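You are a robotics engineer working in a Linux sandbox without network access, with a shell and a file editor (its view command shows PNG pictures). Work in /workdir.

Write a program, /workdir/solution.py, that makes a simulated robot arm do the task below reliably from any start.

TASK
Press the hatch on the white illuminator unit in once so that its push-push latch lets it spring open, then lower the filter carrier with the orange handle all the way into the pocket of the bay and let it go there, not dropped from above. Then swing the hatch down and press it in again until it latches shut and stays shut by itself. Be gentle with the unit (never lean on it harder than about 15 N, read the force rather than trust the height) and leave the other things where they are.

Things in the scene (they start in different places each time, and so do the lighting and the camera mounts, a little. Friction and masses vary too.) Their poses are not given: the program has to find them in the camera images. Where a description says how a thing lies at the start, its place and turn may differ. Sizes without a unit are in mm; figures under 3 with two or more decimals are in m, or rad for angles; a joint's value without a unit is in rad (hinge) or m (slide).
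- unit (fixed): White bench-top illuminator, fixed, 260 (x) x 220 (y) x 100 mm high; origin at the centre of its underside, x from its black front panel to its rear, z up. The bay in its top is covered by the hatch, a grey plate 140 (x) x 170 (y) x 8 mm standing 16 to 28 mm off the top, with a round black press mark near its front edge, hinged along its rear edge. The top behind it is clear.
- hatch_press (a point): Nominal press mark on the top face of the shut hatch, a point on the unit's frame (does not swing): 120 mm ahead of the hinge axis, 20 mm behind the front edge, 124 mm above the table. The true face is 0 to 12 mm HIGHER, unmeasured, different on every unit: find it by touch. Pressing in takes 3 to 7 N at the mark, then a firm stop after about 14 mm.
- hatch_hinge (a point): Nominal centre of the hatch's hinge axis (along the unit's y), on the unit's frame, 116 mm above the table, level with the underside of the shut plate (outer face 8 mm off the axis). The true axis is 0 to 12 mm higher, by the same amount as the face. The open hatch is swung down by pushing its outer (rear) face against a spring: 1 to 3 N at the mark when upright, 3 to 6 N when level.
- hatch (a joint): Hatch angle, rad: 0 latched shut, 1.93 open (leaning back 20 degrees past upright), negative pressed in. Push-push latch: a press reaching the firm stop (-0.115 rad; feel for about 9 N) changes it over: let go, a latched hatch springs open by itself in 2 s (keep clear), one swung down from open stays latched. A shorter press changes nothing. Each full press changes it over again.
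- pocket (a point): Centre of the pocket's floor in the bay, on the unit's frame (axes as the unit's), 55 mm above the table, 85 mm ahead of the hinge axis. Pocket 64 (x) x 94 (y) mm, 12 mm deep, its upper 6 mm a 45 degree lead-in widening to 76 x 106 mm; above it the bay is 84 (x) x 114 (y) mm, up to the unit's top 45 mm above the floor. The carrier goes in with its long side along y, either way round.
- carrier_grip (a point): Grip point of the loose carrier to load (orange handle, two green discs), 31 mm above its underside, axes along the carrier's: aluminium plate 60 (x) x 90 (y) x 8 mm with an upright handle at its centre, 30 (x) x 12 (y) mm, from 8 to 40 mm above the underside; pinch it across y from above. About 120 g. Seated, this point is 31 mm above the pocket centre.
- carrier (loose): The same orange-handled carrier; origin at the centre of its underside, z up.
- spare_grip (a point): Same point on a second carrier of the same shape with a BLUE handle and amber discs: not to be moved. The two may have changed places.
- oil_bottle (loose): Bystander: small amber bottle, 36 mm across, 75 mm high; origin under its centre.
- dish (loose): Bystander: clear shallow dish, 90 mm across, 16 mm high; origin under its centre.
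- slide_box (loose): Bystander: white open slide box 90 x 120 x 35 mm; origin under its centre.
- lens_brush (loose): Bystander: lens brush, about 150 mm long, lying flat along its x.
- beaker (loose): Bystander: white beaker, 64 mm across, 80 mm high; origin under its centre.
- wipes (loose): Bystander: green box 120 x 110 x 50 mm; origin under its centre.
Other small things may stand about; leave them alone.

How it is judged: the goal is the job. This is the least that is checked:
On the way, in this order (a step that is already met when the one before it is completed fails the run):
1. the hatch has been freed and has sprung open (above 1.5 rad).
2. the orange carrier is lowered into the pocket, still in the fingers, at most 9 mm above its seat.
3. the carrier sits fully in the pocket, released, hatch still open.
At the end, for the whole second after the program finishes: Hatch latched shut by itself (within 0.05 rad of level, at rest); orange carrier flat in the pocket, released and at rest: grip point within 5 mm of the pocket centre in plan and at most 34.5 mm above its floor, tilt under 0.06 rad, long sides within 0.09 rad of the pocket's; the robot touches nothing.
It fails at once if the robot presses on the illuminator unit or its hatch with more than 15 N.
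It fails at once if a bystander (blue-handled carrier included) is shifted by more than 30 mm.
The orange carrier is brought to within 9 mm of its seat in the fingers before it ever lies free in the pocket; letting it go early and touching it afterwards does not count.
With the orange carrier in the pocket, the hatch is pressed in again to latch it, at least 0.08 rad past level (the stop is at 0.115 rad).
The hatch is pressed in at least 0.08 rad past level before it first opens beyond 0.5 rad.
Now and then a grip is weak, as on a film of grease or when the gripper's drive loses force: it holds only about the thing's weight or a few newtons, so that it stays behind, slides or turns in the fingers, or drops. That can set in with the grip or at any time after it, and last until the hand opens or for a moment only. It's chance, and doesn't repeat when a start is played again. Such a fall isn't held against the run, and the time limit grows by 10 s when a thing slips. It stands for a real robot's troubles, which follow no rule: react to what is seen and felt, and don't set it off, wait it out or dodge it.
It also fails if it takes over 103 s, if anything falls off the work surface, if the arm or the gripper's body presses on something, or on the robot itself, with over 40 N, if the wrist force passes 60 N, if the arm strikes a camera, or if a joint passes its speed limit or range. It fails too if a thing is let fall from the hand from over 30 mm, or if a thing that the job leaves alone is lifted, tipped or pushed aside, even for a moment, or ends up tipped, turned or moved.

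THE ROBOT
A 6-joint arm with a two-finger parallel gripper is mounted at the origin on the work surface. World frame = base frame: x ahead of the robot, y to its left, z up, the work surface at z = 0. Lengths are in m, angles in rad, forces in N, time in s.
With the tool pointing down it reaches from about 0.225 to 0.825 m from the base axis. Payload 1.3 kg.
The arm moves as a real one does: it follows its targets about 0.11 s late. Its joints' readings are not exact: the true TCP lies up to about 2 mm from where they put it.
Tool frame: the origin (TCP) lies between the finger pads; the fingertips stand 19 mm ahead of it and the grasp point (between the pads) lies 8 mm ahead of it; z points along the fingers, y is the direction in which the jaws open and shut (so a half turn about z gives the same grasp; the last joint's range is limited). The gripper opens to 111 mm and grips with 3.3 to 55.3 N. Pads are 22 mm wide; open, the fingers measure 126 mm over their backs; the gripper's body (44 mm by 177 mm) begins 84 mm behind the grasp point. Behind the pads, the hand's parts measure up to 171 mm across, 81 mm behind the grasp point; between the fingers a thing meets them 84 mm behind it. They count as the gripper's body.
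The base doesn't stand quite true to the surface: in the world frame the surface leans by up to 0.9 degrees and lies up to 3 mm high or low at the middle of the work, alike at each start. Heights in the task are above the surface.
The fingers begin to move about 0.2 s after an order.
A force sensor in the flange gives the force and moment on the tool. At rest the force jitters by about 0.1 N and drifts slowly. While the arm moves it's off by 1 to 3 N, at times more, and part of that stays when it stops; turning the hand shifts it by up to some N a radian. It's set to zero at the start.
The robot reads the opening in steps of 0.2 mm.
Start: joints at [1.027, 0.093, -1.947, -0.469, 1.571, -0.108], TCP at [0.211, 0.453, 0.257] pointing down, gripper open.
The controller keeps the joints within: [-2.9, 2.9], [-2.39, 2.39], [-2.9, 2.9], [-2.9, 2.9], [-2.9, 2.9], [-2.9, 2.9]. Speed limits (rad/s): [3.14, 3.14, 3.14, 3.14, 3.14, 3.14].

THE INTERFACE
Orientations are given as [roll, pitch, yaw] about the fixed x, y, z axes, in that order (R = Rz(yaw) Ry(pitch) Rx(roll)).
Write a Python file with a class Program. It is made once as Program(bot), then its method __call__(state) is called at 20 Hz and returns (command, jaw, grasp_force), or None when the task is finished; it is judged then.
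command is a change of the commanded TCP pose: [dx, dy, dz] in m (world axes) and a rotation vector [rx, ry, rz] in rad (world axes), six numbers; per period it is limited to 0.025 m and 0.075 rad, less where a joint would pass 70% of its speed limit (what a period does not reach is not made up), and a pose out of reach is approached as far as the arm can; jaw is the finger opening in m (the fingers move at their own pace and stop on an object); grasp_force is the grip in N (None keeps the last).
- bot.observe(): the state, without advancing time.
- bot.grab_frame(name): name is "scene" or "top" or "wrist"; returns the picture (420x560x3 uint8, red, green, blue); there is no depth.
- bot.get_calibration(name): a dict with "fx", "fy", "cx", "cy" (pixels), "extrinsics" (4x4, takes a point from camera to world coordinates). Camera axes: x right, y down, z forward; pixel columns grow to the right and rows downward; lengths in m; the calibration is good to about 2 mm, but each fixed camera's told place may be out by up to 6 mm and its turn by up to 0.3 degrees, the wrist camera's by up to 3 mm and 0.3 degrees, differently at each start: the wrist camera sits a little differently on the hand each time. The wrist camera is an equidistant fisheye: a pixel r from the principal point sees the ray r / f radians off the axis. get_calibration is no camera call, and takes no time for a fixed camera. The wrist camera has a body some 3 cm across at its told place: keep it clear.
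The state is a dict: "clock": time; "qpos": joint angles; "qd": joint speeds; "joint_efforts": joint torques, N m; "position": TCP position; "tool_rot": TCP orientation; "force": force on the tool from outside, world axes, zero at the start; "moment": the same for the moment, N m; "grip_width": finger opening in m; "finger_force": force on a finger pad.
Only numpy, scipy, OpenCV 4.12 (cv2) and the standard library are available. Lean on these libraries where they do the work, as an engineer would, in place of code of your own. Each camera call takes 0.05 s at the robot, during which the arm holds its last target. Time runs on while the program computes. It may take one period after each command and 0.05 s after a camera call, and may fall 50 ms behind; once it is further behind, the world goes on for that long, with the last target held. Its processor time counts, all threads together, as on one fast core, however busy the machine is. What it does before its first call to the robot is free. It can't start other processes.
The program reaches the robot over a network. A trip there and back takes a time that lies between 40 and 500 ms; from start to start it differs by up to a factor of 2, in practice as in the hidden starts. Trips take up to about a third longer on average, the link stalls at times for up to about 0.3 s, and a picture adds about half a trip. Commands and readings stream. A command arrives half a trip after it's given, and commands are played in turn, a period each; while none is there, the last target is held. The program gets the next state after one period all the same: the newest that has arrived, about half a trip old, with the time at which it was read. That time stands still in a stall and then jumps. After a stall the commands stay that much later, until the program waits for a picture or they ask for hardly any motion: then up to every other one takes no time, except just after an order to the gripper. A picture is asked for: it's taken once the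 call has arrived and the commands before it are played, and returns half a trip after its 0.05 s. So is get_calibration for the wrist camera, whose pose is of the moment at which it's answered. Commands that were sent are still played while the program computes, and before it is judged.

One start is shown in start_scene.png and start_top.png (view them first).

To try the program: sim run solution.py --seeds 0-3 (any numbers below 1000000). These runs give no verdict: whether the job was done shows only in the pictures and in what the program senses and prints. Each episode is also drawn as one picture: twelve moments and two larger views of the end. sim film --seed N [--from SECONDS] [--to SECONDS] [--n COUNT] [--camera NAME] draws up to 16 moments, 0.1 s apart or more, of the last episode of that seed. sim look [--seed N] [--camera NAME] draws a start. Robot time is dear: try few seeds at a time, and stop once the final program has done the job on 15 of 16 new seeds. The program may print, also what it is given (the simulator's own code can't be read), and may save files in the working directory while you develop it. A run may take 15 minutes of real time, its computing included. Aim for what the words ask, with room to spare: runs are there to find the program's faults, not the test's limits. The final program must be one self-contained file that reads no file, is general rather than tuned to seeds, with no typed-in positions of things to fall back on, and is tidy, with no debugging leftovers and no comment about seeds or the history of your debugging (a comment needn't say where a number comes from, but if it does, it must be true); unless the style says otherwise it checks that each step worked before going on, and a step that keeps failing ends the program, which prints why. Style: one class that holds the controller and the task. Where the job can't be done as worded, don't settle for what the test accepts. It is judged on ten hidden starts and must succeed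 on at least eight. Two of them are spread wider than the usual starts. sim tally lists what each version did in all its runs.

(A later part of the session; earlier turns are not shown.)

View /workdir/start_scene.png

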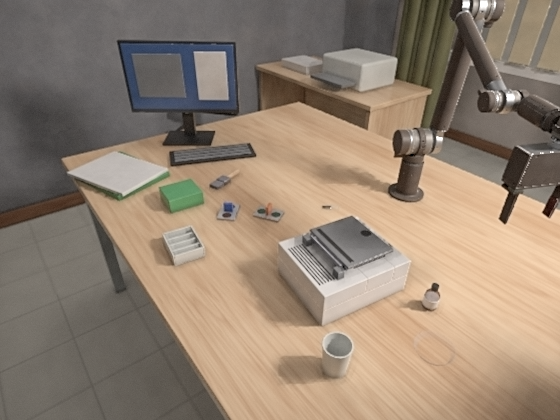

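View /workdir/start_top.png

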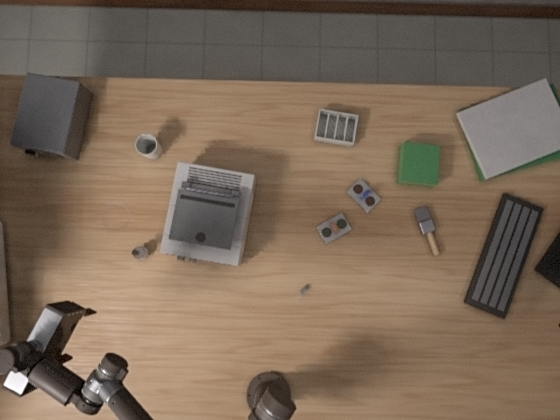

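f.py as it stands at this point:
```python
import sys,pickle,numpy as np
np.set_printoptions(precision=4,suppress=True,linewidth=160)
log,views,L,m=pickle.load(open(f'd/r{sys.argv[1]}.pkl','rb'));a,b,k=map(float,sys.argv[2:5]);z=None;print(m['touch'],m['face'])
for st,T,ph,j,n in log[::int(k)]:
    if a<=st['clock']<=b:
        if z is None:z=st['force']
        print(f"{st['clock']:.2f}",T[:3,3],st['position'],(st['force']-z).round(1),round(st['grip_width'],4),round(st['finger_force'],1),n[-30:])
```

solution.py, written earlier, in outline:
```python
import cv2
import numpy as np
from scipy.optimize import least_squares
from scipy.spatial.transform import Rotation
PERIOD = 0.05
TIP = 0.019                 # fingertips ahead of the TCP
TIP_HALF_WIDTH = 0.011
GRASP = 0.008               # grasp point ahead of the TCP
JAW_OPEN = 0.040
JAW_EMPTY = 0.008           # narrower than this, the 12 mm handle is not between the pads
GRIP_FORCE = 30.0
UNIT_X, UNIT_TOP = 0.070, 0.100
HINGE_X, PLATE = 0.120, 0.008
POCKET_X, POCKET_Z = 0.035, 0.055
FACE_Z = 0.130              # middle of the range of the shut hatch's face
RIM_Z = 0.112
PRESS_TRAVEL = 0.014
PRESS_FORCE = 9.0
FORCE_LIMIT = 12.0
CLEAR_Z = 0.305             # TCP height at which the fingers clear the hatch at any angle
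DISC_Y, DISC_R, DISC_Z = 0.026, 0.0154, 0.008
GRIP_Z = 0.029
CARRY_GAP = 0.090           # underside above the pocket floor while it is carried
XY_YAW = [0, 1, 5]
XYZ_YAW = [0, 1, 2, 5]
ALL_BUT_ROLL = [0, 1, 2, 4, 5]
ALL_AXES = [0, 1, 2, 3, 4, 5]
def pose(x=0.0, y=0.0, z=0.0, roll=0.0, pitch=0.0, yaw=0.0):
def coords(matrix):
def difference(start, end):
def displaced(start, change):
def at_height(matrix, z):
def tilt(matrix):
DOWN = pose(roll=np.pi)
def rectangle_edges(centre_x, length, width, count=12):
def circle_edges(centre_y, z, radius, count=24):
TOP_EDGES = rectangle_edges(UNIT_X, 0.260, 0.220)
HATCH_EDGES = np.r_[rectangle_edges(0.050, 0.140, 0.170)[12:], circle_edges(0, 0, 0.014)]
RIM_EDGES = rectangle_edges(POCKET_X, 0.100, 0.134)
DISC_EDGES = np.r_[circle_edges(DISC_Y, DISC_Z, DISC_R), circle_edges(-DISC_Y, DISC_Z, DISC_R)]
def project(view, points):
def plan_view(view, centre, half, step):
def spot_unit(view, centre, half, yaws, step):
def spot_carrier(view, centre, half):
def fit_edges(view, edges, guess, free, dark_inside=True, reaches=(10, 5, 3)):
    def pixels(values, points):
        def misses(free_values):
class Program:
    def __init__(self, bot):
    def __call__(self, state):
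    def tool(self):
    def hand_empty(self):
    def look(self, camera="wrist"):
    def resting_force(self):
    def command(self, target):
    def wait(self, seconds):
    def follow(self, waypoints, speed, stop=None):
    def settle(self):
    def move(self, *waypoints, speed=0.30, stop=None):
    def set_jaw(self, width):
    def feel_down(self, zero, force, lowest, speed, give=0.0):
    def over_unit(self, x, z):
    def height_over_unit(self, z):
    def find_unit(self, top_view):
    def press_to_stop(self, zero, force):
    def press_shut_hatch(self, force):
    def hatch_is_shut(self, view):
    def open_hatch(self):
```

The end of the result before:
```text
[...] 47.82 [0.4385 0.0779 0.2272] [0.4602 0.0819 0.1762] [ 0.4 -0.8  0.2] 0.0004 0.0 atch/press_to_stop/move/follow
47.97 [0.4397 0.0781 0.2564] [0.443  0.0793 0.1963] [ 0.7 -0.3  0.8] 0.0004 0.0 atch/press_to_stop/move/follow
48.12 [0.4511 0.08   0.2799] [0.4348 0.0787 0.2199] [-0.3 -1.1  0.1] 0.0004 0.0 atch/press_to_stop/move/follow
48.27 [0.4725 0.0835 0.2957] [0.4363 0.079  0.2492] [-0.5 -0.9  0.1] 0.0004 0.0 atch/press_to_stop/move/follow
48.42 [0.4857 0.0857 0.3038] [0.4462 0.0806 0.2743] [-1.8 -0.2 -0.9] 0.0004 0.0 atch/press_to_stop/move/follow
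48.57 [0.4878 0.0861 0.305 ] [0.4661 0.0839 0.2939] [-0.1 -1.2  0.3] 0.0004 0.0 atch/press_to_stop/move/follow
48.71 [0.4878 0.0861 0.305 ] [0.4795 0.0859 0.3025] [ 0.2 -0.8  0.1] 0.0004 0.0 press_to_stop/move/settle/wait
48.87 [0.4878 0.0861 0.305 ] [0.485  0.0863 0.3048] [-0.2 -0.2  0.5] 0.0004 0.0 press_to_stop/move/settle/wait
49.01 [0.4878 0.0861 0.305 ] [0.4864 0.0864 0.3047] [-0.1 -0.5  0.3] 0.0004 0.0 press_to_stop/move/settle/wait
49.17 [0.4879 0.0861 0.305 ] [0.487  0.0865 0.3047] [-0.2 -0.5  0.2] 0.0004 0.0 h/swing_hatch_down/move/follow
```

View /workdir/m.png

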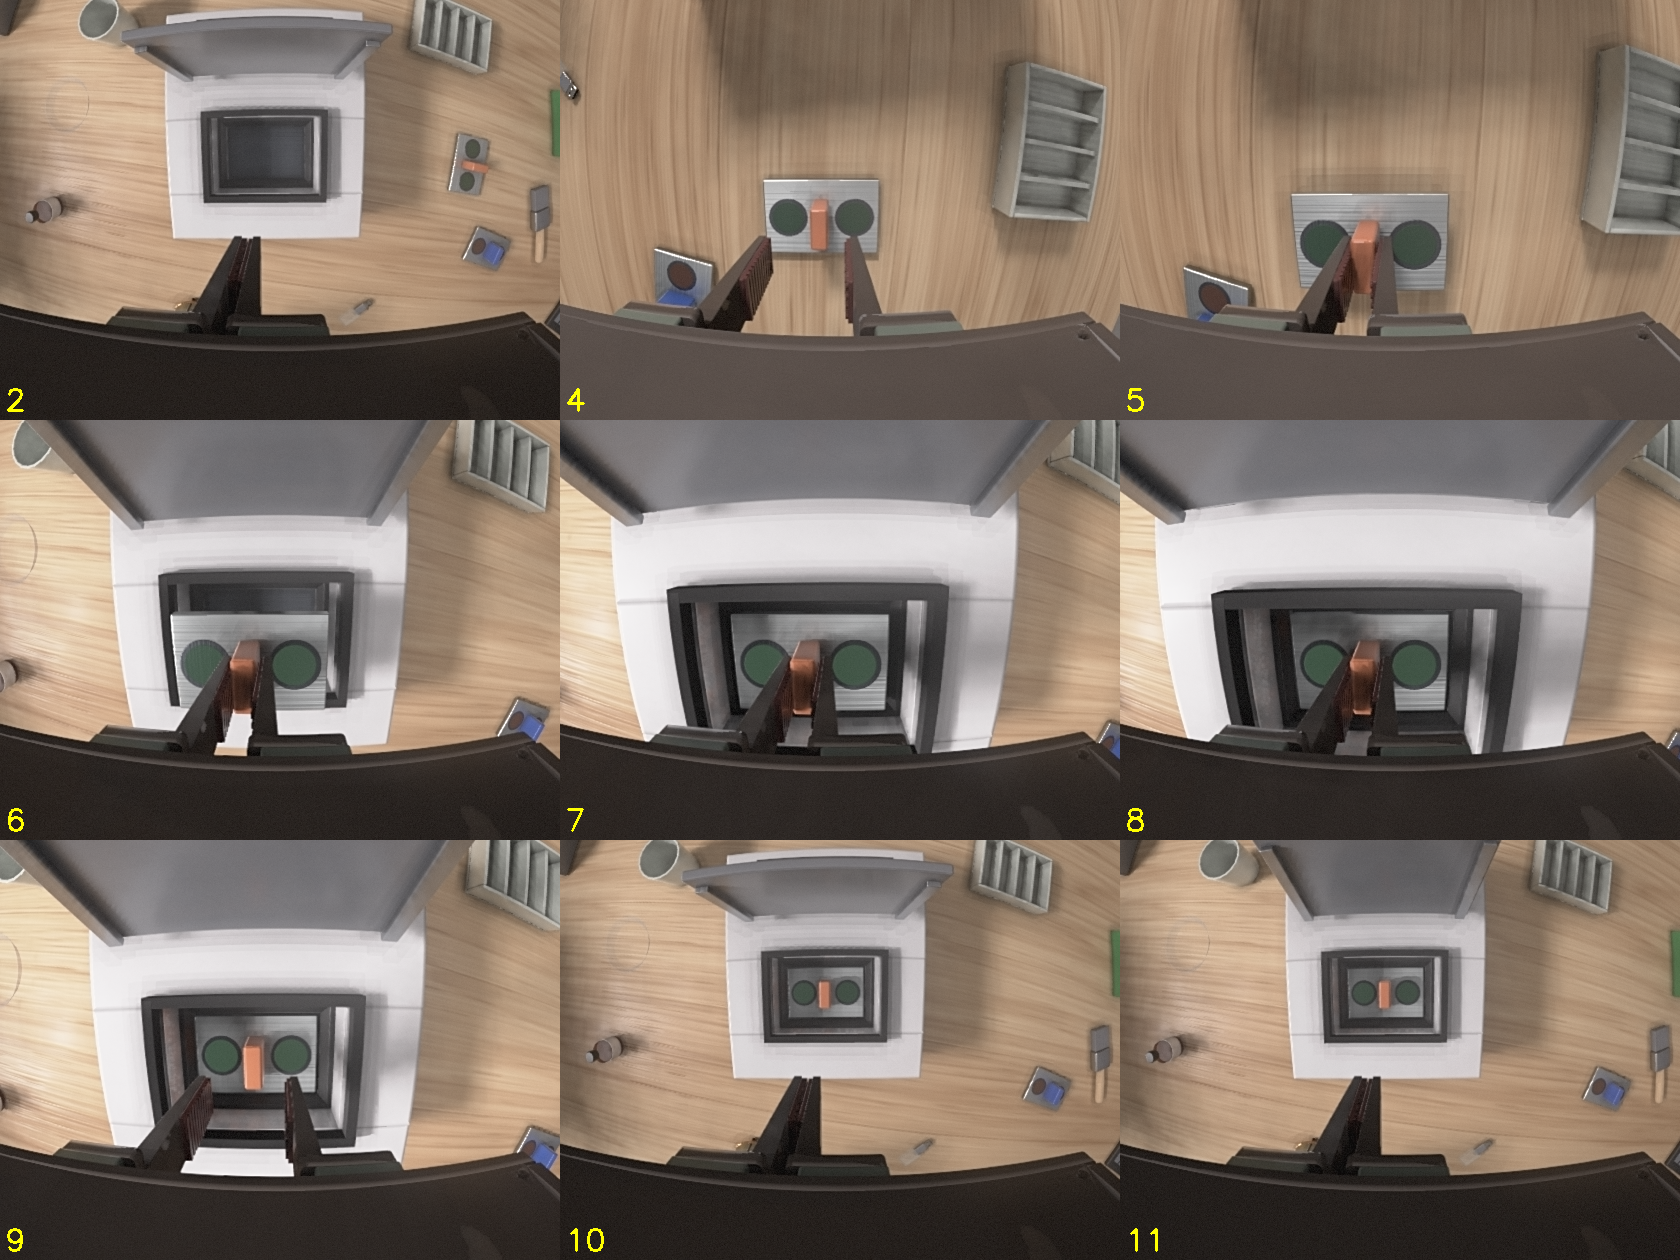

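```bash
cd /workdir; python3 f.py 409.507 5.7 11 1 | cut -c1-90; python3 - <<'E'
import pickle,numpy as np
np.set_printoptions(precision=4,suppress=True,linewidth=160)
log,views,L,m=pickle.load(open('d/r409.507.pkl','rb'))
for a,b in((44.6,47.3),(60.2,63),(76,79.5)):
  print()
  for st,T,ph,j,n in log:
    if a<st['clock']<b: print(f"{st['clock']:.2f}",T[:3,3],st['position'],(st['force']-[-4.7,-.6,-.6]).round(1),round(st['finger_force'],1))
E
```

```bash
cd /workdir; sim film --seed 1 --from 42.5 --to 48.5 --n 16
```

```text
0.14994347635483524 0.1281995294957357
5.73 [0.4878 0.0861 0.1577] [0.488  0.086  0.1585] [0. 0. 0.] 0.0004 0.0 shut_hatch/feel_d
5.78 [0.4878 0.0861 0.1572] [0.488  0.086  0.1585] [-0.2  0.1  0. ] 0.0004 0.0 shut_hatch/
5.83 [0.4878 0.0861 0.1567] [0.4879 0.086  0.1585] [ 0.  -0.2  0. ] 0.0004 0.0 shut_hatch/
5.88 [0.4878 0.0861 0.1562] [0.4879 0.086  0.1584] [-0.1 -0.1 -0.1] 0.0004 0.0 shut_hatch/
5.93 [0.4878 0.0861 0.1557] [0.4879 0.086  0.1584] [ 0.1 -0.2 -0.1] 0.0004 0.0 shut_hatch/
5.98 [0.4878 0.0861 0.1552] [0.4879 0.086  0.1583] [-0.5 -0.3  0.1] 0.0004 0.0 shut_hatch/
6.03 [0.4878 0.0861 0.1547] [0.4879 0.086  0.1578] [-0.  -0.5  0.3] 0.0004 0.0 shut_hatch/
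6.08 [0.4878 0.0861 0.1542] [0.4878 0.086  0.1572] [ 0.4 -0.3  0.1] 0.0004 0.0 shut_hatch/
6.12 [0.4878 0.0861 0.1537] [0.4878 0.086  0.1567] [ 0.2  0.1 -0.2] 0.0004 0.0 shut_hatch/
6.18 [0.4878 0.0861 0.1532] [0.4878 0.086  0.1561] [-0.  -0.2 -0.1] 0.0004 0.0 shut_hatch/
6.23 [0.4878 0.0861 0.1527] [0.4878 0.086  0.1557] [-0.1  0.2 -0.3] 0.0004 0.0 shut_hatch/
6.28 [0.4878 0.0861 0.1522] [0.4878 0.086  0.1551] [-0.2  0.  -0.4] 0.0004 0.0 shut_hatch/
6.33 [0.4878 0.0861 0.1517] [0.4878 0.086  0.1546] [-0.4  0.3 -0.4] 0.0004 0.0 shut_hatch/
6.38 [0.4878 0.0861 0.1512] [0.4878 0.086  0.1542] [-0.4  0.  -0.3] 0.0004 0.0 shut_hatch/
6.43 [0.4878 0.0861 0.1507] [0.4878 0.086  0.1537] [ 0.1  0.4 -0. ] 0.0004 0.0 shut_hatch/
6.48 [0.4878 0.0861 0.1502] [0.4878 0.086  0.1532] [ 0.2 -0.  -0.4] 0.0004 0.0 shut_hatch/
6.53 [0.4878 0.0861 0.1497] [0.4878 0.086  0.1527] [ 0.1  0.  -0.3] 0.0004 0.0 shut_hatch/
6.58 [0.4878 0.0861 0.1492] [0.4878 0.0863 0.1522] [-0.3  0.2  0.3] 0.0004 0.2 shut_hatch/
6.63 [0.4878 0.0861 0.1487] [0.4878 0.0861 0.1518] [ 0.4 -0.1 -0.1] 0.0004 0.0 shut_hatch/
6.68 [0.4878 0.0861 0.1482] [0.4878 0.0863 0.1512] [-0.3 -0.3  0.3] 0.0004 0.3 shut_hatch/
6.73 [0.4878 0.0861 0.1482] [0.4877 0.0866 0.1508] [-1.  -0.2  1.2] 0.0004 0.5 shut_hatch/
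6.78 [0.4878 0.0861 0.1477] [0.4876 0.0868 0.1503] [-0.6 -0.   0.4] 0.0004 0.3 shut_hatch/
6.83 [0.4878 0.0861 0.1472] [0.4877 0.0864 0.1498] [-0.5 -0.   0.5] 0.0004 0.5 shut_hatch/
6.88 [0.4878 0.0861 0.1472] [0.4876 0.0867 0.1494] [-0.9  0.   1.4] 0.0004 0.8 shut_hatch/
6.93 [0.4877 0.0861 0.1466] [0.4876 0.0869 0.1489] [-1.2  0.   1.3] 0.0004 0.8 ss_to_stop/
6.98 [0.4877 0.0861 0.146 ] [0.4876 0.0866 0.1486] [-0.6 -0.1  1.1] 0.0004 0.7 ss_to_stop/
7.03 [0.4876 0.0861 0.1454] [0.4876 0.0866 0.1483] [-1.1 -0.3  1.9] 0.0004 1.0 ss_to_stop/
7.08 [0.4875 0.0861 0.1448] [0.4876 0.0868 0.1479] [-1.5 -0.3  2.2] 0.0004 1.1 ss_to_stop/
7.13 [0.4874 0.086  0.1442] [0.4876 0.0866 0.1475] [-1.7 -0.1  2.1] 0.0004 1.0 ss_to_stop/
7.17 [0.4873 0.086  0.1436] [0.4876 0.0865 0.1472] [-2.1 -0.3  2.1] 0.0004 1.2 ss_to_stop/
7.23 [0.4872 0.086  0.143 ] [0.4876 0.0867 0.1467] [-2.3 -0.7  2.4] 0.0004 1.4 ss_to_stop/
7.28 [0.4871 0.086  0.1424] [0.4875 0.0867 0.1461] [-2.3 -0.7  2.5] 0.0004 1.4 ss_to_stop/
7.33 [0.487  0.0859 0.1418] [0.4875 0.0866 0.1455] [-2.6 -0.5  3. ] 0.0004 1.5 ss_to_stop/
7.38 [0.4868 0.0859 0.1412] [0.4875 0.0867 0.145 ] [-2.9 -0.6  3.4] 0.0004 1.7 ss_to_stop/
7.43 [0.4867 0.0859 0.1406] [0.4875 0.0868 0.1445] [-2.6 -0.4  3.6] 0.0004 1.8 ss_to_stop/
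7.48 [0.4865 0.0859 0.14  ] [0.4875 0.0866 0.1439] [-2.7 -0.4  3.4] 0.0004 1.8 ss_to_stop/
7.53 [0.4864 0.0859 0.1394] [0.4874 0.0867 0.1434] [-2.8 -0.4  3.3] 0.0004 1.9 ss_to_stop/
7.58 [0.4863 0.0858 0.1388] [0.4874 0.0868 0.1429] [-2.6 -0.2  3.8] 0.0004 2.0 ss_to_stop/
7.63 [0.4862 0.0858 0.1386] [0.4874 0.0867 0.1423] [-2.1  0.1  3.6] 0.0004 1.9 ss_to_stop/
7.68 [0.4861 0.0858 0.1384] [0.4874 0.0866 0.1418] [-1.7 -0.3  3.9] 0.0004 2.0 ss_to_stop/
7.73 [0.486  0.0858 0.1382] [0.4873 0.0867 0.1413] [-1.6  0.3  4.3] 0.0004 2.0 ss_to_stop/
7.78 [0.4859 0.0859 0.138 ] [0.4873 0.0867 0.1408] [-1.2  0.1  4.1] 0.0004 2.0 ss_to_stop/
7.83 [0.4859 0.0859 0.1378] [0.4873 0.0866 0.1403] [-0.9  0.6  4.1] 0.0004 2.0 ss_to_stop/
7.88 [0.4859 0.0859 0.1376] [0.4873 0.0866 0.1399] [-0.3  0.7  3.9] 0.0004 2.0 ss_to_stop/
7.93 [0.4859 0.086  0.1374] [0.4872 0.0866 0.1397] [0.2 0.8 3.9] 0.0004 1.9 ss_to_stop/fee
7.98 [0.4859 0.086  0.1372] [0.4872 0.0865 0.1394] [0.7 0.7 3.8] 0.0004 1.8 ss_to_stop/fee
8.03 [0.486 0.086 0.137] [0.4872 0.0865 0.1393] [1.1 1.  3.7] 0.0004 1.8 ss_to_stop/feel_d
8.08 [0.486  0.0861 0.1368] [0.4872 0.0866 0.1391] [1.5 1.2 3.9] 0.0004 1.7 ss_to_stop/fee
8.13 [0.4861 0.0862 0.1366] [0.4871 0.0865 0.1389] [2.  1.4 3.6] 0.0004 1.6 ss_to_stop/fee
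8.18 [0.4862 0.0862 0.1364] [0.4871 0.0865 0.1387] [2.5 1.4 3.6] 0.0004 1.6 ss_to_stop/fee
8.23 [0.4864 0.0863 0.1362] [0.4871 0.0865 0.1385] [2.5 1.9 3.4] 0.0004 1.6 ss_to_stop/fee
8.28 [0.4865 0.0864 0.136 ] [0.4871 0.0865 0.1382] [2.5 1.8 3.6] 0.0004 1.6 ss_to_stop/fee
8.33 [0.4866 0.0865 0.1358] [0.4871 0.0864 0.138 ] [2.7 1.6 4. ] 0.0004 1.8 ss_to_stop/fee
8.38 [0.4867 0.0866 0.1356] [0.4872 0.0865 0.138 ] [1.7 1.7 5.7] 0.0004 2.7 ss_to_stop/fee
8.43 [0.4867 0.0867 0.1355] [0.4873 0.0865 0.1381] [0.2 1.8 7.1] 0.0004 3.4 ss_to_stop/fee
8.48 [0.4868 0.0868 0.1353] [0.4873 0.0864 0.1377] [1.4 1.7 5.5] 0.0004 2.7 ss_to_stop/fee
8.53 [0.4868 0.0869 0.1351] [0.4872 0.0866 0.1372] [1.3 1.9 5.6] 0.0004 2.7 ss_to_stop/fee
8.58 [0.4869 0.087  0.1349] [0.4873 0.0865 0.1371] [0.7 1.9 5.8] 0.0004 2.8 ss_to_stop/fee
8.63 [0.4869 0.087  0.1347] [0.4873 0.0864 0.1368] [0.5 1.7 6.3] 0.0004 3.1 ss_to_stop/fee
8.68 [0.4869 0.0871 0.1346] [0.4873 0.0865 0.1367] [-0.5  1.7  7.1] 0.0004 3.5 ss_to_stop/
8.73 [0.4868 0.0872 0.1345] [0.4874 0.0865 0.1366] [-0.7  1.7  7.3] 0.0004 3.7 ss_to_stop/
8.78 [0.4868 0.0873 0.1344] [0.4874 0.0864 0.1364] [-0.7  1.6  7. ] 0.0004 3.6 ss_to_stop/
8.82 [0.4867 0.0874 0.1343] [0.4874 0.0865 0.1363] [-1.4  1.5  7.9] 0.0004 4.0 ss_to_stop/
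8.88 [0.4866 0.0874 0.1342] [0.4874 0.0866 0.1362] [-2.4  1.6  8.8] 0.0004 4.4 ss_to_stop/
8.93 [0.4865 0.0875 0.1341] [0.4875 0.0865 0.136 ] [-2.4  1.4  8.5] 0.0004 4.4 ss_to_stop/
8.97 [0.4864 0.0876 0.134 ] [0.4874 0.0865 0.136 ] [-2.4  1.5  8.7] 0.0004 4.5 ss_to_stop/
9.03 [0.4862 0.0877 0.134 ] [0.4874 0.0866 0.1359] [-2.2  1.4  9.1] 0.0004 4.7 ss_to_stop/
9.08 [0.4861 0.0877 0.1339] [0.4874 0.0865 0.1358] [-2.   1.4  8.8] 0.0004 4.5 ss_to_stop/
9.13 [0.486  0.0878 0.1339] [0.4875 0.0865 0.1358] [-2.2  1.4  9.2] 0.0004 4.7 ss_to_stop/
9.18 [0.486  0.0878 0.1339] [0.4874 0.0866 0.1358] [-2.1  1.4  9.6] 0.0004 4.8 _shut_hatch
9.23 [0.486  0.0878 0.1339] [0.4874 0.0865 0.1358] [-1.8  1.6  9.4] 0.0004 4.7 _shut_hatch
9.28 [0.486  0.0878 0.1339] [0.4874 0.0865 0.1358] [-1.6  1.6  9.2] 0.0004 4.7 _shut_hatch
9.33 [0.486  0.0878 0.1339] [0.4874 0.0866 0.1358] [-1.8  1.7  9.6] 0.0004 4.8 _shut_hatch
9.38 [0.486  0.0878 0.134 ] [0.4874 0.0865 0.1358] [-1.9  1.5  9.3] 0.0004 4.7 hut_hatch/p
9.43 [0.4861 0.0878 0.1342] [0.4874 0.0865 0.1358] [-1.4  1.6  9.3] 0.0004 4.7 hut_hatch/p
9.47 [0.4861 0.0877 0.1349] [0.4874 0.0866 0.1358] [-1.7  1.5  9.6] 0.0004 4.8 hut_hatch/p
9.53 [0.4862 0.0876 0.1361] [0.4874 0.0866 0.1358] [-1.7  1.5  9.3] 0.0004 4.7 hut_hatch/p
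9.58 [0.4864 0.0874 0.1378] [0.4874 0.0865 0.1357] [-1.5  1.5  9.2] 0.0004 4.7 hut_hatch/p
9.63 [0.4866 0.0872 0.1402] [0.4874 0.0866 0.1358] [-1.5  1.7  9.4] 0.0004 4.8 hut_hatch/p
9.68 [0.4869 0.087  0.1428] [0.4874 0.0865 0.1358] [-1.6  1.6  9.3] 0.0004 4.7 hut_hatch/p
9.73 [0.4871 0.0867 0.1455] [0.4874 0.0865 0.1358] [-1.5  1.6  9.4] 0.0004 4.7 hut_hatch/p
9.78 [0.4874 0.0865 0.1478] [0.4874 0.0866 0.1358] [-0.8  1.6  9.6] 0.0004 4.8 hut_hatch/p
9.83 [0.4875 0.0863 0.1497] [0.4873 0.0865 0.1358] [1.7 1.9 9.3] 0.0004 4.6 hut_hatch/pres
9.88 [0.4877 0.0862 0.1509] [0.4872 0.0864 0.1365] [3.5 1.8 7.1] 0.0004 3.4 hut_hatch/pres
9.93 [0.4877 0.0861 0.1516] [0.4869 0.0864 0.1376] [4.4 2.3 4.8] 0.0004 2.4 hut_hatch/pres
9.98 [0.4878 0.0861 0.1519] [0.486  0.0861 0.1386] [3.4 1.9 3.8] 0.0004 2.1 hut_hatch/pres
10.03 [0.4878 0.0861 0.1519] [0.4853 0.0856 0.1401] [3.4 1.1 3.3] 0.0004 1.9 hut_hatch/pre
10.08 [0.4878 0.0861 0.1519] [0.4853 0.0856 0.1424] [3.3 1.1 3.7] 0.0004 1.9 hut_hatch/pre
10.13 [0.4876 0.0861 0.1521] [0.4854 0.0856 0.1446] [1.9 1.  4.1] 0.0004 2.0 atch/press_to
10.18 [0.4869 0.0859 0.1526] [0.4855 0.0854 0.1461] [1.7 1.  4. ] 0.0004 1.9 atch/press_to
10.23 [0.4852 0.0857 0.1539] [0.4856 0.0854 0.1476] [0.7 0.4 4.2] 0.0004 2.1 atch/press_to
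10.28 [0.4821 0.0851 0.1563] [0.4856 0.0855 0.1486] [0.2 0.4 4.1] 0.0004 2.2 atch/press_to
10.33 [0.4773 0.0844 0.16  ] [0.4857 0.0854 0.1491] [-0.1  0.5  3.6] 0.0004 2.1 atch/press
10.38 [0.4712 0.0833 0.1647] [0.4857 0.0853 0.1495] [-0.1  0.3  3.8] 0.0004 2.2 atch/press
10.43 [0.4642 0.0822 0.1703] [0.4857 0.0854 0.1503] [0.4 0.7 3.7] 0.0004 2.0 atch/press_to
10.48 [0.457  0.081  0.1765] [0.4857 0.0855 0.1518] [2.6 0.7 2.2] 0.0004 1.5 atch/press_to
10.53 [0.4506 0.0799 0.1832] [0.4855 0.0852 0.155 ] [2.9 0.6 0.9] 0.0004 1.2 atch/press_to
10.58 [0.4455 0.0791 0.1907] [0.4836 0.0846 0.1591] [3.8 0.9 1.6] 0.0004 1.2 atch/press_to
10.63 [0.4419 0.0785 0.1989] [0.4788 0.0835 0.163 ] [2.9 0.  0.9] 0.0004 1.0 atch/press_to
10.68 [0.4398 0.0781 0.2078] [0.4723 0.0824 0.1672] [ 1.6 -0.8  1.1] 0.0004 0.8 atch/press
10.73 [0.4388 0.0779 0.2173] [0.4653 0.0813 0.1724] [ 1.2 -0.1  0.3] 0.0004 0.7 atch/press
10.78 [0.4385 0.0779 0.2272] [0.459  0.0803 0.1769] [-0.5  0.7 -0. ] 0.0004 0.0 atch/press
10.82 [0.4385 0.0779 0.2371] [0.4518 0.0793 0.1824] [-1.   1.1 -0.9] 0.0004 0.0 atch/press
10.88 [0.4388 0.0779 0.247 ] [0.4461 0.0783 0.1912] [-0.1 -0.4 -0.8] 0.0004 0.0 atch/press
10.93 [0.4397 0.0781 0.2564] [0.4412 0.0776 0.1983] [-0.  -0.   0.7] 0.0004 0.0 atch/press
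10.98 [0.4419 0.0785 0.2651] [0.4367 0.0773 0.2044] [-0.3 -0.4 -0.9] 0.0004 0.0 atch/press

44.62 [0.4855 0.0892 0.1384] [0.4871 0.0869 0.1413] [-3.   0.5  5.1] 2.5
44.67 [0.4854 0.0892 0.1382] [0.487  0.087  0.1409] [-2.9  0.2  4.8] 2.4
44.72 [0.4852 0.0892 0.138 ] [0.487  0.0871 0.1404] [-2.5 -0.   4.5] 2.4
44.76 [0.4851 0.0892 0.1378] [0.487  0.0872 0.1401] [-2.1 -0.2  4.5] 2.4
44.82 [0.485  0.0891 0.1376] [0.4869 0.0873 0.1396] [-1.2 -0.7  4.5] 2.3
44.87 [0.485  0.0891 0.1374] [0.4869 0.0873 0.1394] [-0.7 -0.6  4.4] 2.2
44.92 [0.4849 0.0891 0.1372] [0.4869 0.0873 0.1393] [-0.3 -0.5  4.2] 2.1
44.96 [0.4849 0.089  0.137 ] [0.4868 0.0874 0.1391] [ 0.3 -0.4  4.1] 2.0
45.02 [0.485  0.089  0.1368] [0.4868 0.0874 0.139 ] [ 1.  -0.4  4.3] 1.9
45.07 [0.485  0.089  0.1366] [0.4867 0.0874 0.1389] [ 1.4 -0.3  4.1] 1.8
45.12 [0.4851 0.089  0.1364] [0.4867 0.0874 0.1388] [ 1.6 -0.1  4. ] 1.7
45.17 [0.4852 0.089  0.1362] [0.4866 0.0875 0.1386] [2.2 0.2 4.2] 1.7
45.22 [0.4853 0.089  0.136 ] [0.4866 0.0875 0.1384] [ 2.2 -0.3  4.3] 1.8
45.27 [0.4854 0.089  0.1358] [0.4866 0.0875 0.1383] [ 2.3 -0.   4.8] 2.0
45.32 [0.4854 0.089  0.1356] [0.4866 0.0874 0.1382] [ 2.  -0.1  5.8] 2.6
45.36 [0.4855 0.089  0.1355] [0.4867 0.0873 0.1382] [1.6 0.  6.9] 3.0
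45.42 [0.4856 0.0889 0.1354] [0.4867 0.0873 0.138 ] [ 1.3 -0.3  7.4] 3.3
45.47 [0.4856 0.0889 0.1352] [0.4867 0.0873 0.1377] [ 1.5 -0.   6.6] 2.9
45.52 [0.4857 0.0889 0.135 ] [0.4867 0.0874 0.1372] [ 2.1 -0.1  5.2] 2.5
45.57 [0.4858 0.0889 0.1348] [0.4867 0.0874 0.137 ] [ 1.9 -0.5  5.8] 2.7
45.62 [0.4858 0.0889 0.1346] [0.4868 0.0874 0.1368] [ 1.3 -0.3  6.7] 3.2
45.66 [0.4858 0.0889 0.1345] [0.4868 0.0874 0.1369] [ 0.1 -0.5  7.9] 3.8
45.72 [0.4858 0.0888 0.1344] [0.4868 0.0873 0.1366] [ 0.7 -0.7  7. ] 3.4
45.77 [0.4858 0.0888 0.1343] [0.4868 0.0873 0.1365] [ 0.2 -0.8  7.4] 3.5
45.82 [0.4858 0.0887 0.1342] [0.4868 0.0873 0.1363] [ 0.2 -0.8  7.8] 3.8
45.87 [0.4857 0.0887 0.1341] [0.4869 0.0874 0.1362] [-0.7 -0.8  8.5] 4.0
45.92 [0.4857 0.0887 0.134 ] [0.4869 0.0874 0.136 ] [-1.3 -0.5  9.1] 4.3
45.97 [0.4856 0.0886 0.134 ] [0.4869 0.0874 0.136 ] [-1.2 -0.5  9.5] 4.5
46.02 [0.4855 0.0886 0.1339] [0.4869 0.0874 0.136 ] [-1.3 -0.7  9.2] 4.6
46.07 [0.4854 0.0885 0.1338] [0.4869 0.0874 0.1359] [-1.4 -0.7  9.2] 4.5
46.12 [0.4853 0.0885 0.1337] [0.4869 0.0874 0.1358] [-1.1 -0.6  9.2] 4.5
46.17 [0.4852 0.0885 0.1337] [0.4869 0.0874 0.1358] [-1.7 -0.6  9.7] 4.7
46.22 [0.4852 0.0885 0.1337] [0.4869 0.0874 0.1358] [-1.6 -0.5  9.9] 4.8
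46.27 [0.4852 0.0885 0.1337] [0.4869 0.0874 0.1358] [-1.3 -0.6  9.7] 4.8
46.32 [0.4852 0.0885 0.1337] [0.4869 0.0874 0.1358] [-1.2 -0.5  9.5] 4.7
46.36 [0.4852 0.0885 0.1337] [0.4869 0.0874 0.1358] [-1.  -0.5  9.5] 4.7
46.42 [0.4852 0.0885 0.1337] [0.4869 0.0874 0.1357] [-1.  -0.4  9.7] 4.7
46.47 [0.4853 0.0884 0.134 ] [0.4869 0.0874 0.1358] [-1.  -0.3 10.2] 4.8
46.52 [0.4854 0.0883 0.1346] [0.4869 0.0874 0.1358] [-1.  -0.5 10. ] 4.8
46.57 [0.4855 0.0882 0.1358] [0.4869 0.0873 0.1357] [-0.8 -0.7  9.6] 4.7
46.62 [0.4858 0.088  0.1376] [0.4869 0.0874 0.1357] [-0.8 -0.7  9.6] 4.7
46.67 [0.4861 0.0877 0.1399] [0.4869 0.0874 0.1357] [-1.  -0.5  9.8] 4.7
46.72 [0.4864 0.0873 0.1425] [0.4869 0.0874 0.1357] [-0.9 -0.8  9.7] 4.8
46.77 [0.4868 0.087  0.1452] [0.4869 0.0874 0.1357] [-0.9 -0.6  9.8] 4.8
46.82 [0.4872 0.0867 0.1476] [0.4868 0.0874 0.1357] [-0.5 -0.7  9.8] 4.7
46.87 [0.4874 0.0864 0.1494] [0.4868 0.0874 0.1357] [ 1.6 -0.4  9.9] 4.7
46.92 [0.4876 0.0862 0.1507] [0.4867 0.0873 0.136 ] [ 3.4 -0.1  8.8] 4.1
46.96 [0.4877 0.0861 0.1515] [0.4867 0.0873 0.1368] [3.8 0.5 6.8] 3.0
47.02 [0.4877 0.0861 0.1518] [0.4862 0.0871 0.1381] [ 4.4 -0.   5. ] 2.3
47.07 [0.4878 0.0861 0.1519] [0.4853 0.0871 0.1393] [3.4 0.5 4. ] 2.0
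47.12 [0.4878 0.0861 0.1519] [0.485  0.0869 0.1412] [3.7 0.6 3.7] 1.8
47.17 [0.4876 0.0861 0.1521] [0.4851 0.0868 0.1436] [ 2.2 -0.1  3.8] 2.0
47.22 [0.4869 0.0859 0.1526] [0.4852 0.0868 0.1455] [ 1.3 -0.   4.4] 2.0
47.27 [0.4852 0.0857 0.1539] [0.4853 0.0866 0.147 ] [ 0.8 -0.2  4.2] 2.0

60.25 [0.4858 0.0891 0.1386] [0.4871 0.0867 0.1415] [-3.8  1.   5.4] 2.5
60.30 [0.4857 0.0892 0.1384] [0.4871 0.0868 0.1411] [-3.2  0.8  5.3] 2.5
60.35 [0.4856 0.0892 0.1382] [0.487  0.0869 0.1406] [-2.6  0.5  5. ] 2.4
60.40 [0.4854 0.0892 0.138 ] [0.487  0.087  0.1402] [-2.6  0.2  4.8] 2.4
60.44 [0.4853 0.0892 0.1378] [0.487  0.0871 0.1398] [-2.5 -0.2  4.9] 2.4
60.49 [0.4852 0.0891 0.1376] [0.4869 0.0872 0.1394] [-1.8 -0.7  4.8] 2.3
60.55 [0.4851 0.0891 0.1374] [0.4869 0.0873 0.1392] [-1.5 -0.6  4.4] 2.1
60.60 [0.4851 0.0891 0.1372] [0.4868 0.0873 0.1391] [-0.8 -0.4  4.3] 2.1
60.64 [0.4851 0.089  0.137 ] [0.4868 0.0874 0.139 ] [-0.1 -0.4  4.3] 2.0
60.70 [0.4851 0.089  0.1368] [0.4868 0.0874 0.1388] [ 0.4 -0.2  4. ] 1.9
60.75 [0.4851 0.089  0.1366] [0.4867 0.0874 0.1387] [ 0.8 -0.1  4.1] 1.8
60.80 [0.4852 0.089  0.1364] [0.4867 0.0874 0.1386] [ 1.2 -0.4  4. ] 1.7
60.85 [0.4853 0.089  0.1362] [0.4866 0.0875 0.1384] [ 1.7 -0.5  4.2] 1.8
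60.90 [0.4854 0.089  0.136 ] [0.4866 0.0875 0.1383] [1.7 0.2 4.5] 1.9
60.95 [0.4854 0.089  0.1358] [0.4866 0.0875 0.1382] [ 1.4 -0.1  5.5] 2.5
61.00 [0.4855 0.0889 0.1356] [0.4867 0.0876 0.1383] [ 0.9 -0.4  6.7] 3.0
61.04 [0.4855 0.0889 0.1355] [0.4867 0.0875 0.1382] [ 0.4 -0.3  7.1] 3.3
61.10 [0.4855 0.0889 0.1353] [0.4867 0.0874 0.1379] [ 0.3 -0.1  6.6] 3.1
61.15 [0.4856 0.0889 0.1351] [0.4867 0.0874 0.1375] [ 1.4 -0.1  5.4] 2.4
61.19 [0.4856 0.0889 0.1349] [0.4867 0.0876 0.1372] [1.2 0.2 5.4] 2.6
61.25 [0.4857 0.0889 0.1347] [0.4867 0.0875 0.137 ] [ 1.5 -0.2  6. ] 2.8
61.30 [0.4857 0.0888 0.1346] [0.4868 0.0875 0.1369] [ 0.4 -0.4  8. ] 3.8
61.35 [0.4858 0.0888 0.1344] [0.4868 0.0874 0.1369] [ 0.4 -0.7  6.9] 3.3
61.40 [0.4858 0.0888 0.1343] [0.4868 0.0875 0.1365] [ 0.1 -0.5  7.1] 3.5
61.45 [0.4858 0.0887 0.1342] [0.4868 0.0875 0.1364] [ 0.3 -0.5  7.4] 3.5
61.50 [0.4857 0.0887 0.1341] [0.4868 0.0874 0.1362] [-0.5 -0.7  8.2] 3.9
61.55 [0.4857 0.0887 0.134 ] [0.4868 0.0875 0.1361] [-0.8 -0.5  8.5] 4.1
61.60 [0.4856 0.0886 0.1339] [0.4869 0.0874 0.1361] [-1.2 -0.8  9.1] 4.4
61.65 [0.4856 0.0886 0.1338] [0.4869 0.0875 0.136 ] [-1.6 -0.4  9.6] 4.5
61.70 [0.4855 0.0886 0.1337] [0.4869 0.0874 0.1359] [-1.5 -0.6  9.4] 4.5
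61.75 [0.4854 0.0885 0.1336] [0.4869 0.0875 0.1358] [-1.3 -0.6  9.5] 4.5
61.80 [0.4853 0.0885 0.1335] [0.4869 0.0875 0.1358] [-1.4 -0.4  9.7] 4.7
61.84 [0.4853 0.0885 0.1334] [0.4869 0.0875 0.1358] [-1.4 -0.6  9.9] 4.8
61.90 [0.4852 0.0884 0.1334] [0.4869 0.0874 0.1358] [-1.6 -0.3 10.4] 4.8
61.94 [0.4852 0.0884 0.1334] [0.4869 0.0875 0.1358] [-1.4 -0.3 10.2] 4.8
61.99 [0.4852 0.0884 0.1334] [0.4869 0.0875 0.1357] [-1.5 -0.6 10.2] 4.8
62.05 [0.4852 0.0884 0.1334] [0.4869 0.0874 0.1356] [-1.4 -0.7 10.2] 4.8
62.10 [0.4852 0.0884 0.1334] [0.4869 0.0875 0.1357] [-1.3 -0.5 10.3] 4.9
62.15 [0.4852 0.0884 0.1334] [0.4869 0.0875 0.1356] [-1.4 -0.5 10.3] 5.0
62.20 [0.4852 0.0884 0.1337] [0.4869 0.0874 0.1356] [-1.1 -0.7 10.3] 4.9
62.25 [0.4853 0.0883 0.1343] [0.4869 0.0874 0.1357] [-1.1 -0.5 10.2] 4.9
62.30 [0.4855 0.0882 0.1355] [0.4869 0.0875 0.1356] [-1.  -0.5 10.3] 4.9
62.35 [0.4857 0.0879 0.1373] [0.4869 0.0874 0.1356] [-1.1 -0.4 10.3] 4.9
62.40 [0.4861 0.0876 0.1396] [0.4869 0.0874 0.1356] [-1.1 -0.8 10. ] 4.9
62.44 [0.4864 0.0873 0.1422] [0.4869 0.0874 0.1357] [-1.  -0.6 10.1] 4.9
62.50 [0.4868 0.087  0.1449] [0.4869 0.0874 0.1357] [-1.1 -0.6 10.1] 4.9
62.54 [0.4871 0.0867 0.1473] [0.4869 0.0874 0.1356] [-0.4 -0.4 10.2] 4.9
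62.60 [0.4874 0.0864 0.1493] [0.4867 0.0874 0.1356] [ 2.  -0.1 10.3] 4.8
62.65 [0.4876 0.0863 0.1506] [0.4867 0.0874 0.1362] [ 3.4 -0.1  8. ] 3.9
62.70 [0.4877 0.0862 0.1514] [0.4866 0.0874 0.1373] [ 4.9 -0.1  5.8] 2.4
62.75 [0.4877 0.0861 0.1518] [0.486  0.0873 0.1384] [4.  0.  4.1] 2.1
62.80 [0.4878 0.0861 0.1519] [0.4855 0.0865 0.1397] [3.6 0.2 3.3] 1.9
62.85 [0.4878 0.0861 0.1519] [0.4852 0.0866 0.1419] [3.3 0.3 3.6] 1.9
62.90 [0.4876 0.0861 0.1521] [0.4853 0.0868 0.1443] [2.2 0.5 4.3] 2.0
62.95 [0.4869 0.0859 0.1526] [0.4855 0.0866 0.1461] [1.9 0.1 4.1] 1.9
62.99 [0.4852 0.0857 0.1539] [0.4856 0.0863 0.1472] [ 1.5 -0.   4.3] 2.0

76.02 [0.4854 0.0896 0.1382] [0.487  0.0872 0.1407] [-3.3 -0.2  5. ] 2.5
76.06 [0.4853 0.0896 0.138 ] [0.487  0.0873 0.1403] [-2.9 -0.5  5. ] 2.5
76.12 [0.4852 0.0895 0.1378] [0.4869 0.0874 0.1398] [-2.5 -0.5  5. ] 2.4
76.17 [0.4851 0.0895 0.1376] [0.4869 0.0873 0.1395] [-1.8 -0.4  5. ] 2.3
76.21 [0.485  0.0895 0.1374] [0.4869 0.0874 0.1393] [-1.6 -0.4  4.5] 2.2
76.27 [0.4849 0.0895 0.1372] [0.4868 0.0874 0.1392] [-1.1 -0.3  4.4] 2.1
76.32 [0.4849 0.0895 0.137 ] [0.4868 0.0874 0.139 ] [-0.5 -0.3  4.1] 2.0
76.36 [0.4849 0.0895 0.1368] [0.4867 0.0875 0.1389] [ 0.2 -0.5  4. ] 1.9
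76.42 [0.4849 0.0895 0.1366] [0.4867 0.0875 0.1388] [ 0.8 -0.5  4. ] 1.9
76.47 [0.485  0.0895 0.1364] [0.4867 0.0875 0.1386] [ 0.9 -0.6  4. ] 1.8
76.52 [0.4851 0.0895 0.1362] [0.4867 0.0873 0.1384] [1.6 0.2 4.2] 1.8
76.57 [0.4851 0.0895 0.136 ] [0.4866 0.0874 0.1382] [1.7 0.1 4.4] 1.8
76.61 [0.4852 0.0895 0.1358] [0.4866 0.0874 0.138 ] [ 2.  -0.2  4.5] 2.0
76.66 [0.4853 0.0896 0.1356] [0.4866 0.0874 0.138 ] [1.6 0.1 5.2] 2.3
76.72 [0.4854 0.0896 0.1354] [0.4867 0.0873 0.1379] [ 1.1 -0.3  6.4] 3.0
76.77 [0.4854 0.0896 0.1353] [0.4867 0.0874 0.1378] [ 0.7 -0.2  7.1] 3.4
76.82 [0.4854 0.0896 0.1351] [0.4867 0.0874 0.1377] [ 0.7 -0.4  6.9] 3.3
76.87 [0.4855 0.0896 0.1349] [0.4867 0.0874 0.1373] [ 1.5 -0.4  6.1] 2.7
76.92 [0.4856 0.0896 0.1347] [0.4867 0.0875 0.137 ] [ 1.5 -0.2  6.4] 2.8
76.97 [0.4856 0.0896 0.1345] [0.4867 0.0874 0.1368] [ 0.9 -0.5  6.3] 2.9
77.02 [0.4856 0.0896 0.1344] [0.4868 0.0874 0.1367] [ 0.1 -0.3  7.6] 3.5
77.07 [0.4856 0.0895 0.1343] [0.4868 0.0875 0.1368] [-0.8 -0.4  8.1] 3.6
77.12 [0.4855 0.0896 0.1342] [0.4868 0.0875 0.1365] [-0.4 -0.2  7.6] 3.6
77.16 [0.4855 0.0895 0.1341] [0.4868 0.0874 0.1363] [-0.3 -0.5  8. ] 3.7
77.22 [0.4855 0.0895 0.134 ] [0.4868 0.0875 0.1362] [-1.1 -0.3  8.7] 4.1
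77.27 [0.4854 0.0895 0.1339] [0.4868 0.0875 0.1361] [-1.3 -0.5  8.8] 4.2
77.31 [0.4853 0.0895 0.1338] [0.4868 0.0875 0.136 ] [-1.4 -0.4  8.9] 4.4
77.37 [0.4852 0.0895 0.1337] [0.4869 0.0875 0.136 ] [-1.8 -0.1  9.7] 4.6
77.42 [0.4851 0.0895 0.1336] [0.4869 0.0874 0.136 ] [-1.9 -0.2  9.2] 4.5
77.47 [0.485  0.0895 0.1335] [0.4869 0.0874 0.1359] [-1.3 -0.3  9.2] 4.4
77.52 [0.485  0.0895 0.1334] [0.4869 0.0874 0.1358] [-1.5 -0.1  9.3] 4.5
77.56 [0.4849 0.0895 0.1333] [0.4869 0.0874 0.1359] [-1.7 -0.3  9.7] 4.7
77.62 [0.4848 0.0895 0.1332] [0.4869 0.0873 0.1358] [-1.7 -0.6 10. ] 4.7
77.67 [0.4847 0.0895 0.1331] [0.4869 0.0874 0.1359] [-1.6 -0.8 10. ] 4.7
77.71 [0.4846 0.0895 0.133 ] [0.4869 0.0874 0.1358] [-1.7 -0.7 10. ] 4.7
77.76 [0.4845 0.0895 0.1329] [0.4869 0.0874 0.1358] [-1.6 -0.8  9.6] 4.7
77.82 [0.4845 0.0894 0.1328] [0.4869 0.0873 0.1357] [-1.1 -0.6  9.8] 4.8
77.87 [0.4844 0.0894 0.1327] [0.4869 0.0874 0.1357] [-1.4 -0.6  9.8] 4.9
77.92 [0.4843 0.0894 0.1326] [0.4869 0.0874 0.1357] [-1.1 -0.4  9.9] 4.8
77.97 [0.4843 0.0894 0.1325] [0.4868 0.0873 0.1357] [-1.1 -0.5 10. ] 4.8
78.02 [0.4842 0.0894 0.1324] [0.4869 0.0874 0.1357] [-1.1 -0.6  9.7] 4.9
78.07 [0.4842 0.0894 0.1323] [0.4869 0.0874 0.1356] [-1.2 -0.4 10. ] 4.9
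78.12 [0.4841 0.0894 0.1322] [0.4868 0.0873 0.1356] [-1.1 -0.6 10. ] 4.9
78.17 [0.4841 0.0893 0.1321] [0.4868 0.0874 0.1356] [-0.9 -0.7 10. ] 5.0
78.22 [0.484  0.0893 0.132 ] [0.4868 0.0874 0.1356] [-1.  -0.7 10. ] 5.0
78.27 [0.484  0.0893 0.1319] [0.4868 0.0874 0.1355] [-0.8 -0.6 10.1] 5.0
78.31 [0.4839 0.0893 0.1318] [0.4868 0.0874 0.1355] [-1.  -0.5 10.4] 5.1
78.37 [0.4838 0.0893 0.1317] [0.4868 0.0874 0.1355] [-1.2 -0.5 10.6] 5.2
78.42 [0.4838 0.0893 0.1316] [0.4868 0.0874 0.1354] [-1.1 -0.5 10.8] 5.2
78.47 [0.4837 0.0893 0.1316] [0.4868 0.0874 0.1354] [-1.1 -0.7 11. ] 5.2
78.52 [0.4837 0.0892 0.1315] [0.4868 0.0874 0.1353] [-1.2 -0.4 10.8] 5.3
78.57 [0.4836 0.0892 0.1315] [0.4868 0.0874 0.1353] [-1.  -0.5 11. ] 5.3
78.62 [0.4836 0.0892 0.1315] [0.4868 0.0874 0.1352] [-1.  -0.3 11. ] 5.4
78.67 [0.4836 0.0892 0.1315] [0.4868 0.0874 0.1352] [-1.  -0.5 11.3] 5.4
78.72 [0.4836 0.0892 0.1315] [0.4868 0.0874 0.1352] [-0.8 -0.5 11.2] 5.4
78.76 [0.4836 0.0892 0.1315] [0.4868 0.0874 0.1352] [-0.9 -0.6 11. ] 5.4
78.81 [0.4836 0.0892 0.1315] [0.4868 0.0874 0.1352] [-0.9 -0.5 11.1] 5.4
78.86 [0.4837 0.0892 0.1318] [0.4868 0.0874 0.1352] [-0.8 -0.7 11.1] 5.4
78.92 [0.4838 0.0891 0.1324] [0.4868 0.0874 0.1352] [-0.8 -0.4 11.2] 5.4
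78.96 [0.484  0.0889 0.1336] [0.4868 0.0874 0.1352] [-1.  -0.5 11.3] 5.4
79.02 [0.4844 0.0886 0.1353] [0.4868 0.0874 0.1352] [-0.7 -0.6 11.2] 5.4
79.06 [0.4848 0.0883 0.1376] [0.4868 0.0874 0.1352] [-0.7 -0.5 11.2] 5.4
79.12 [0.4854 0.0879 0.1402] [0.4868 0.0874 0.1352] [-0.8 -0.5 11.1] 5.4
79.17 [0.486  0.0875 0.143 ] [0.4868 0.0874 0.1352] [-0.7 -0.7 11.2] 5.4
79.22 [0.4865 0.087  0.1457] [0.4868 0.0874 0.1352] [ 0.1 -0.5 11. ] 5.4
79.27 [0.487  0.0867 0.148 ] [0.4867 0.0874 0.1352] [ 1.1 -0.3 11.2] 5.4
79.32 [0.4873 0.0864 0.1498] [0.4866 0.0874 0.1356] [ 2.3 -0.3 10. ] 4.6
79.37 [0.4876 0.0862 0.1509] [0.4865 0.0874 0.1367] [ 4.  -0.2  7.2] 3.3
79.42 [0.4877 0.0861 0.1516] [0.486  0.0874 0.1378] [4.1 0.5 4.6] 2.3
79.47 [0.4877 0.0861 0.1519] [0.4852 0.0873 0.1388] [3.9 0.2 4.7] 2.0
```

```text
picture: /workdir/pics/part_0_1.png
```

View /workdir/pics/part_0_1.png

```bash
cd /workdir; cat > t1.py <<'E'
import solution as S,pickle,numpy as np,cv2,time
np.set_printoptions(precision=4,suppress=True)
D,_=pickle.load(open('d/p2.pkl','rb'))
def V(d,f): 
    v=dict(d[1],image=d[0],fisheye=f);g=cv2.GaussianBlur(d[0][...,1:].mean(2,dtype='f4'),(0,0),.7);v['gradient']=np.dstack(np.gradient(g)[::-1]);return v
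for i in (1,2,3):
  r=S.fit_edges(V(D[i],1),S.HATCH_EDGES,S.pose(.488,.086,.128,yaw=.168),S.ALL_AXES,reaches=(5,3,3));print(S.coords(r[0]),r[1])
E
python3 t1.py
```

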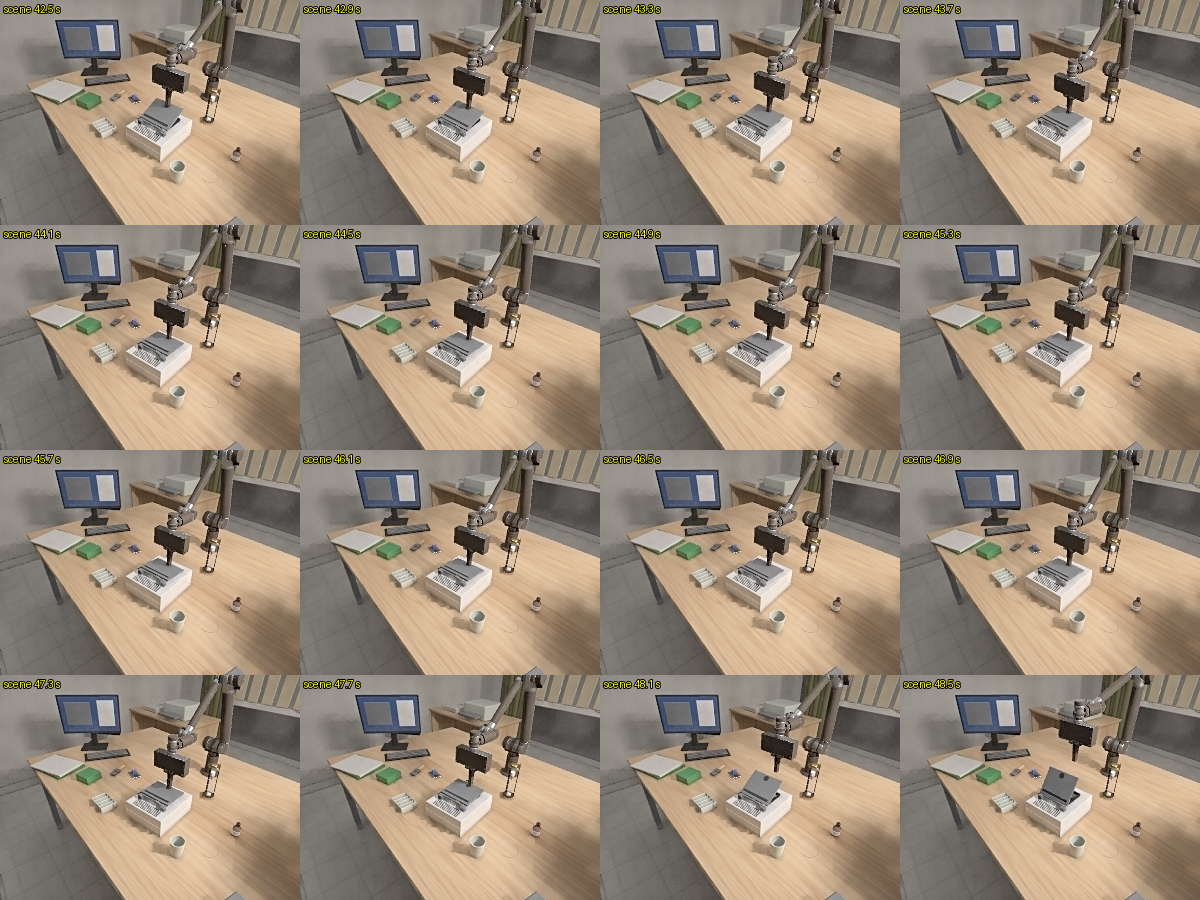

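```text
[ 0.4876  0.0863  0.1276 -0.017  -0.0117  0.1667] 0.9
[ 0.4878  0.0862  0.1273 -0.005  -0.007   0.1677] 0.9333333333333333
[ 0.4878  0.0859  0.1268  0.0036 -0.015   0.1688] 0.7833333333333333
```

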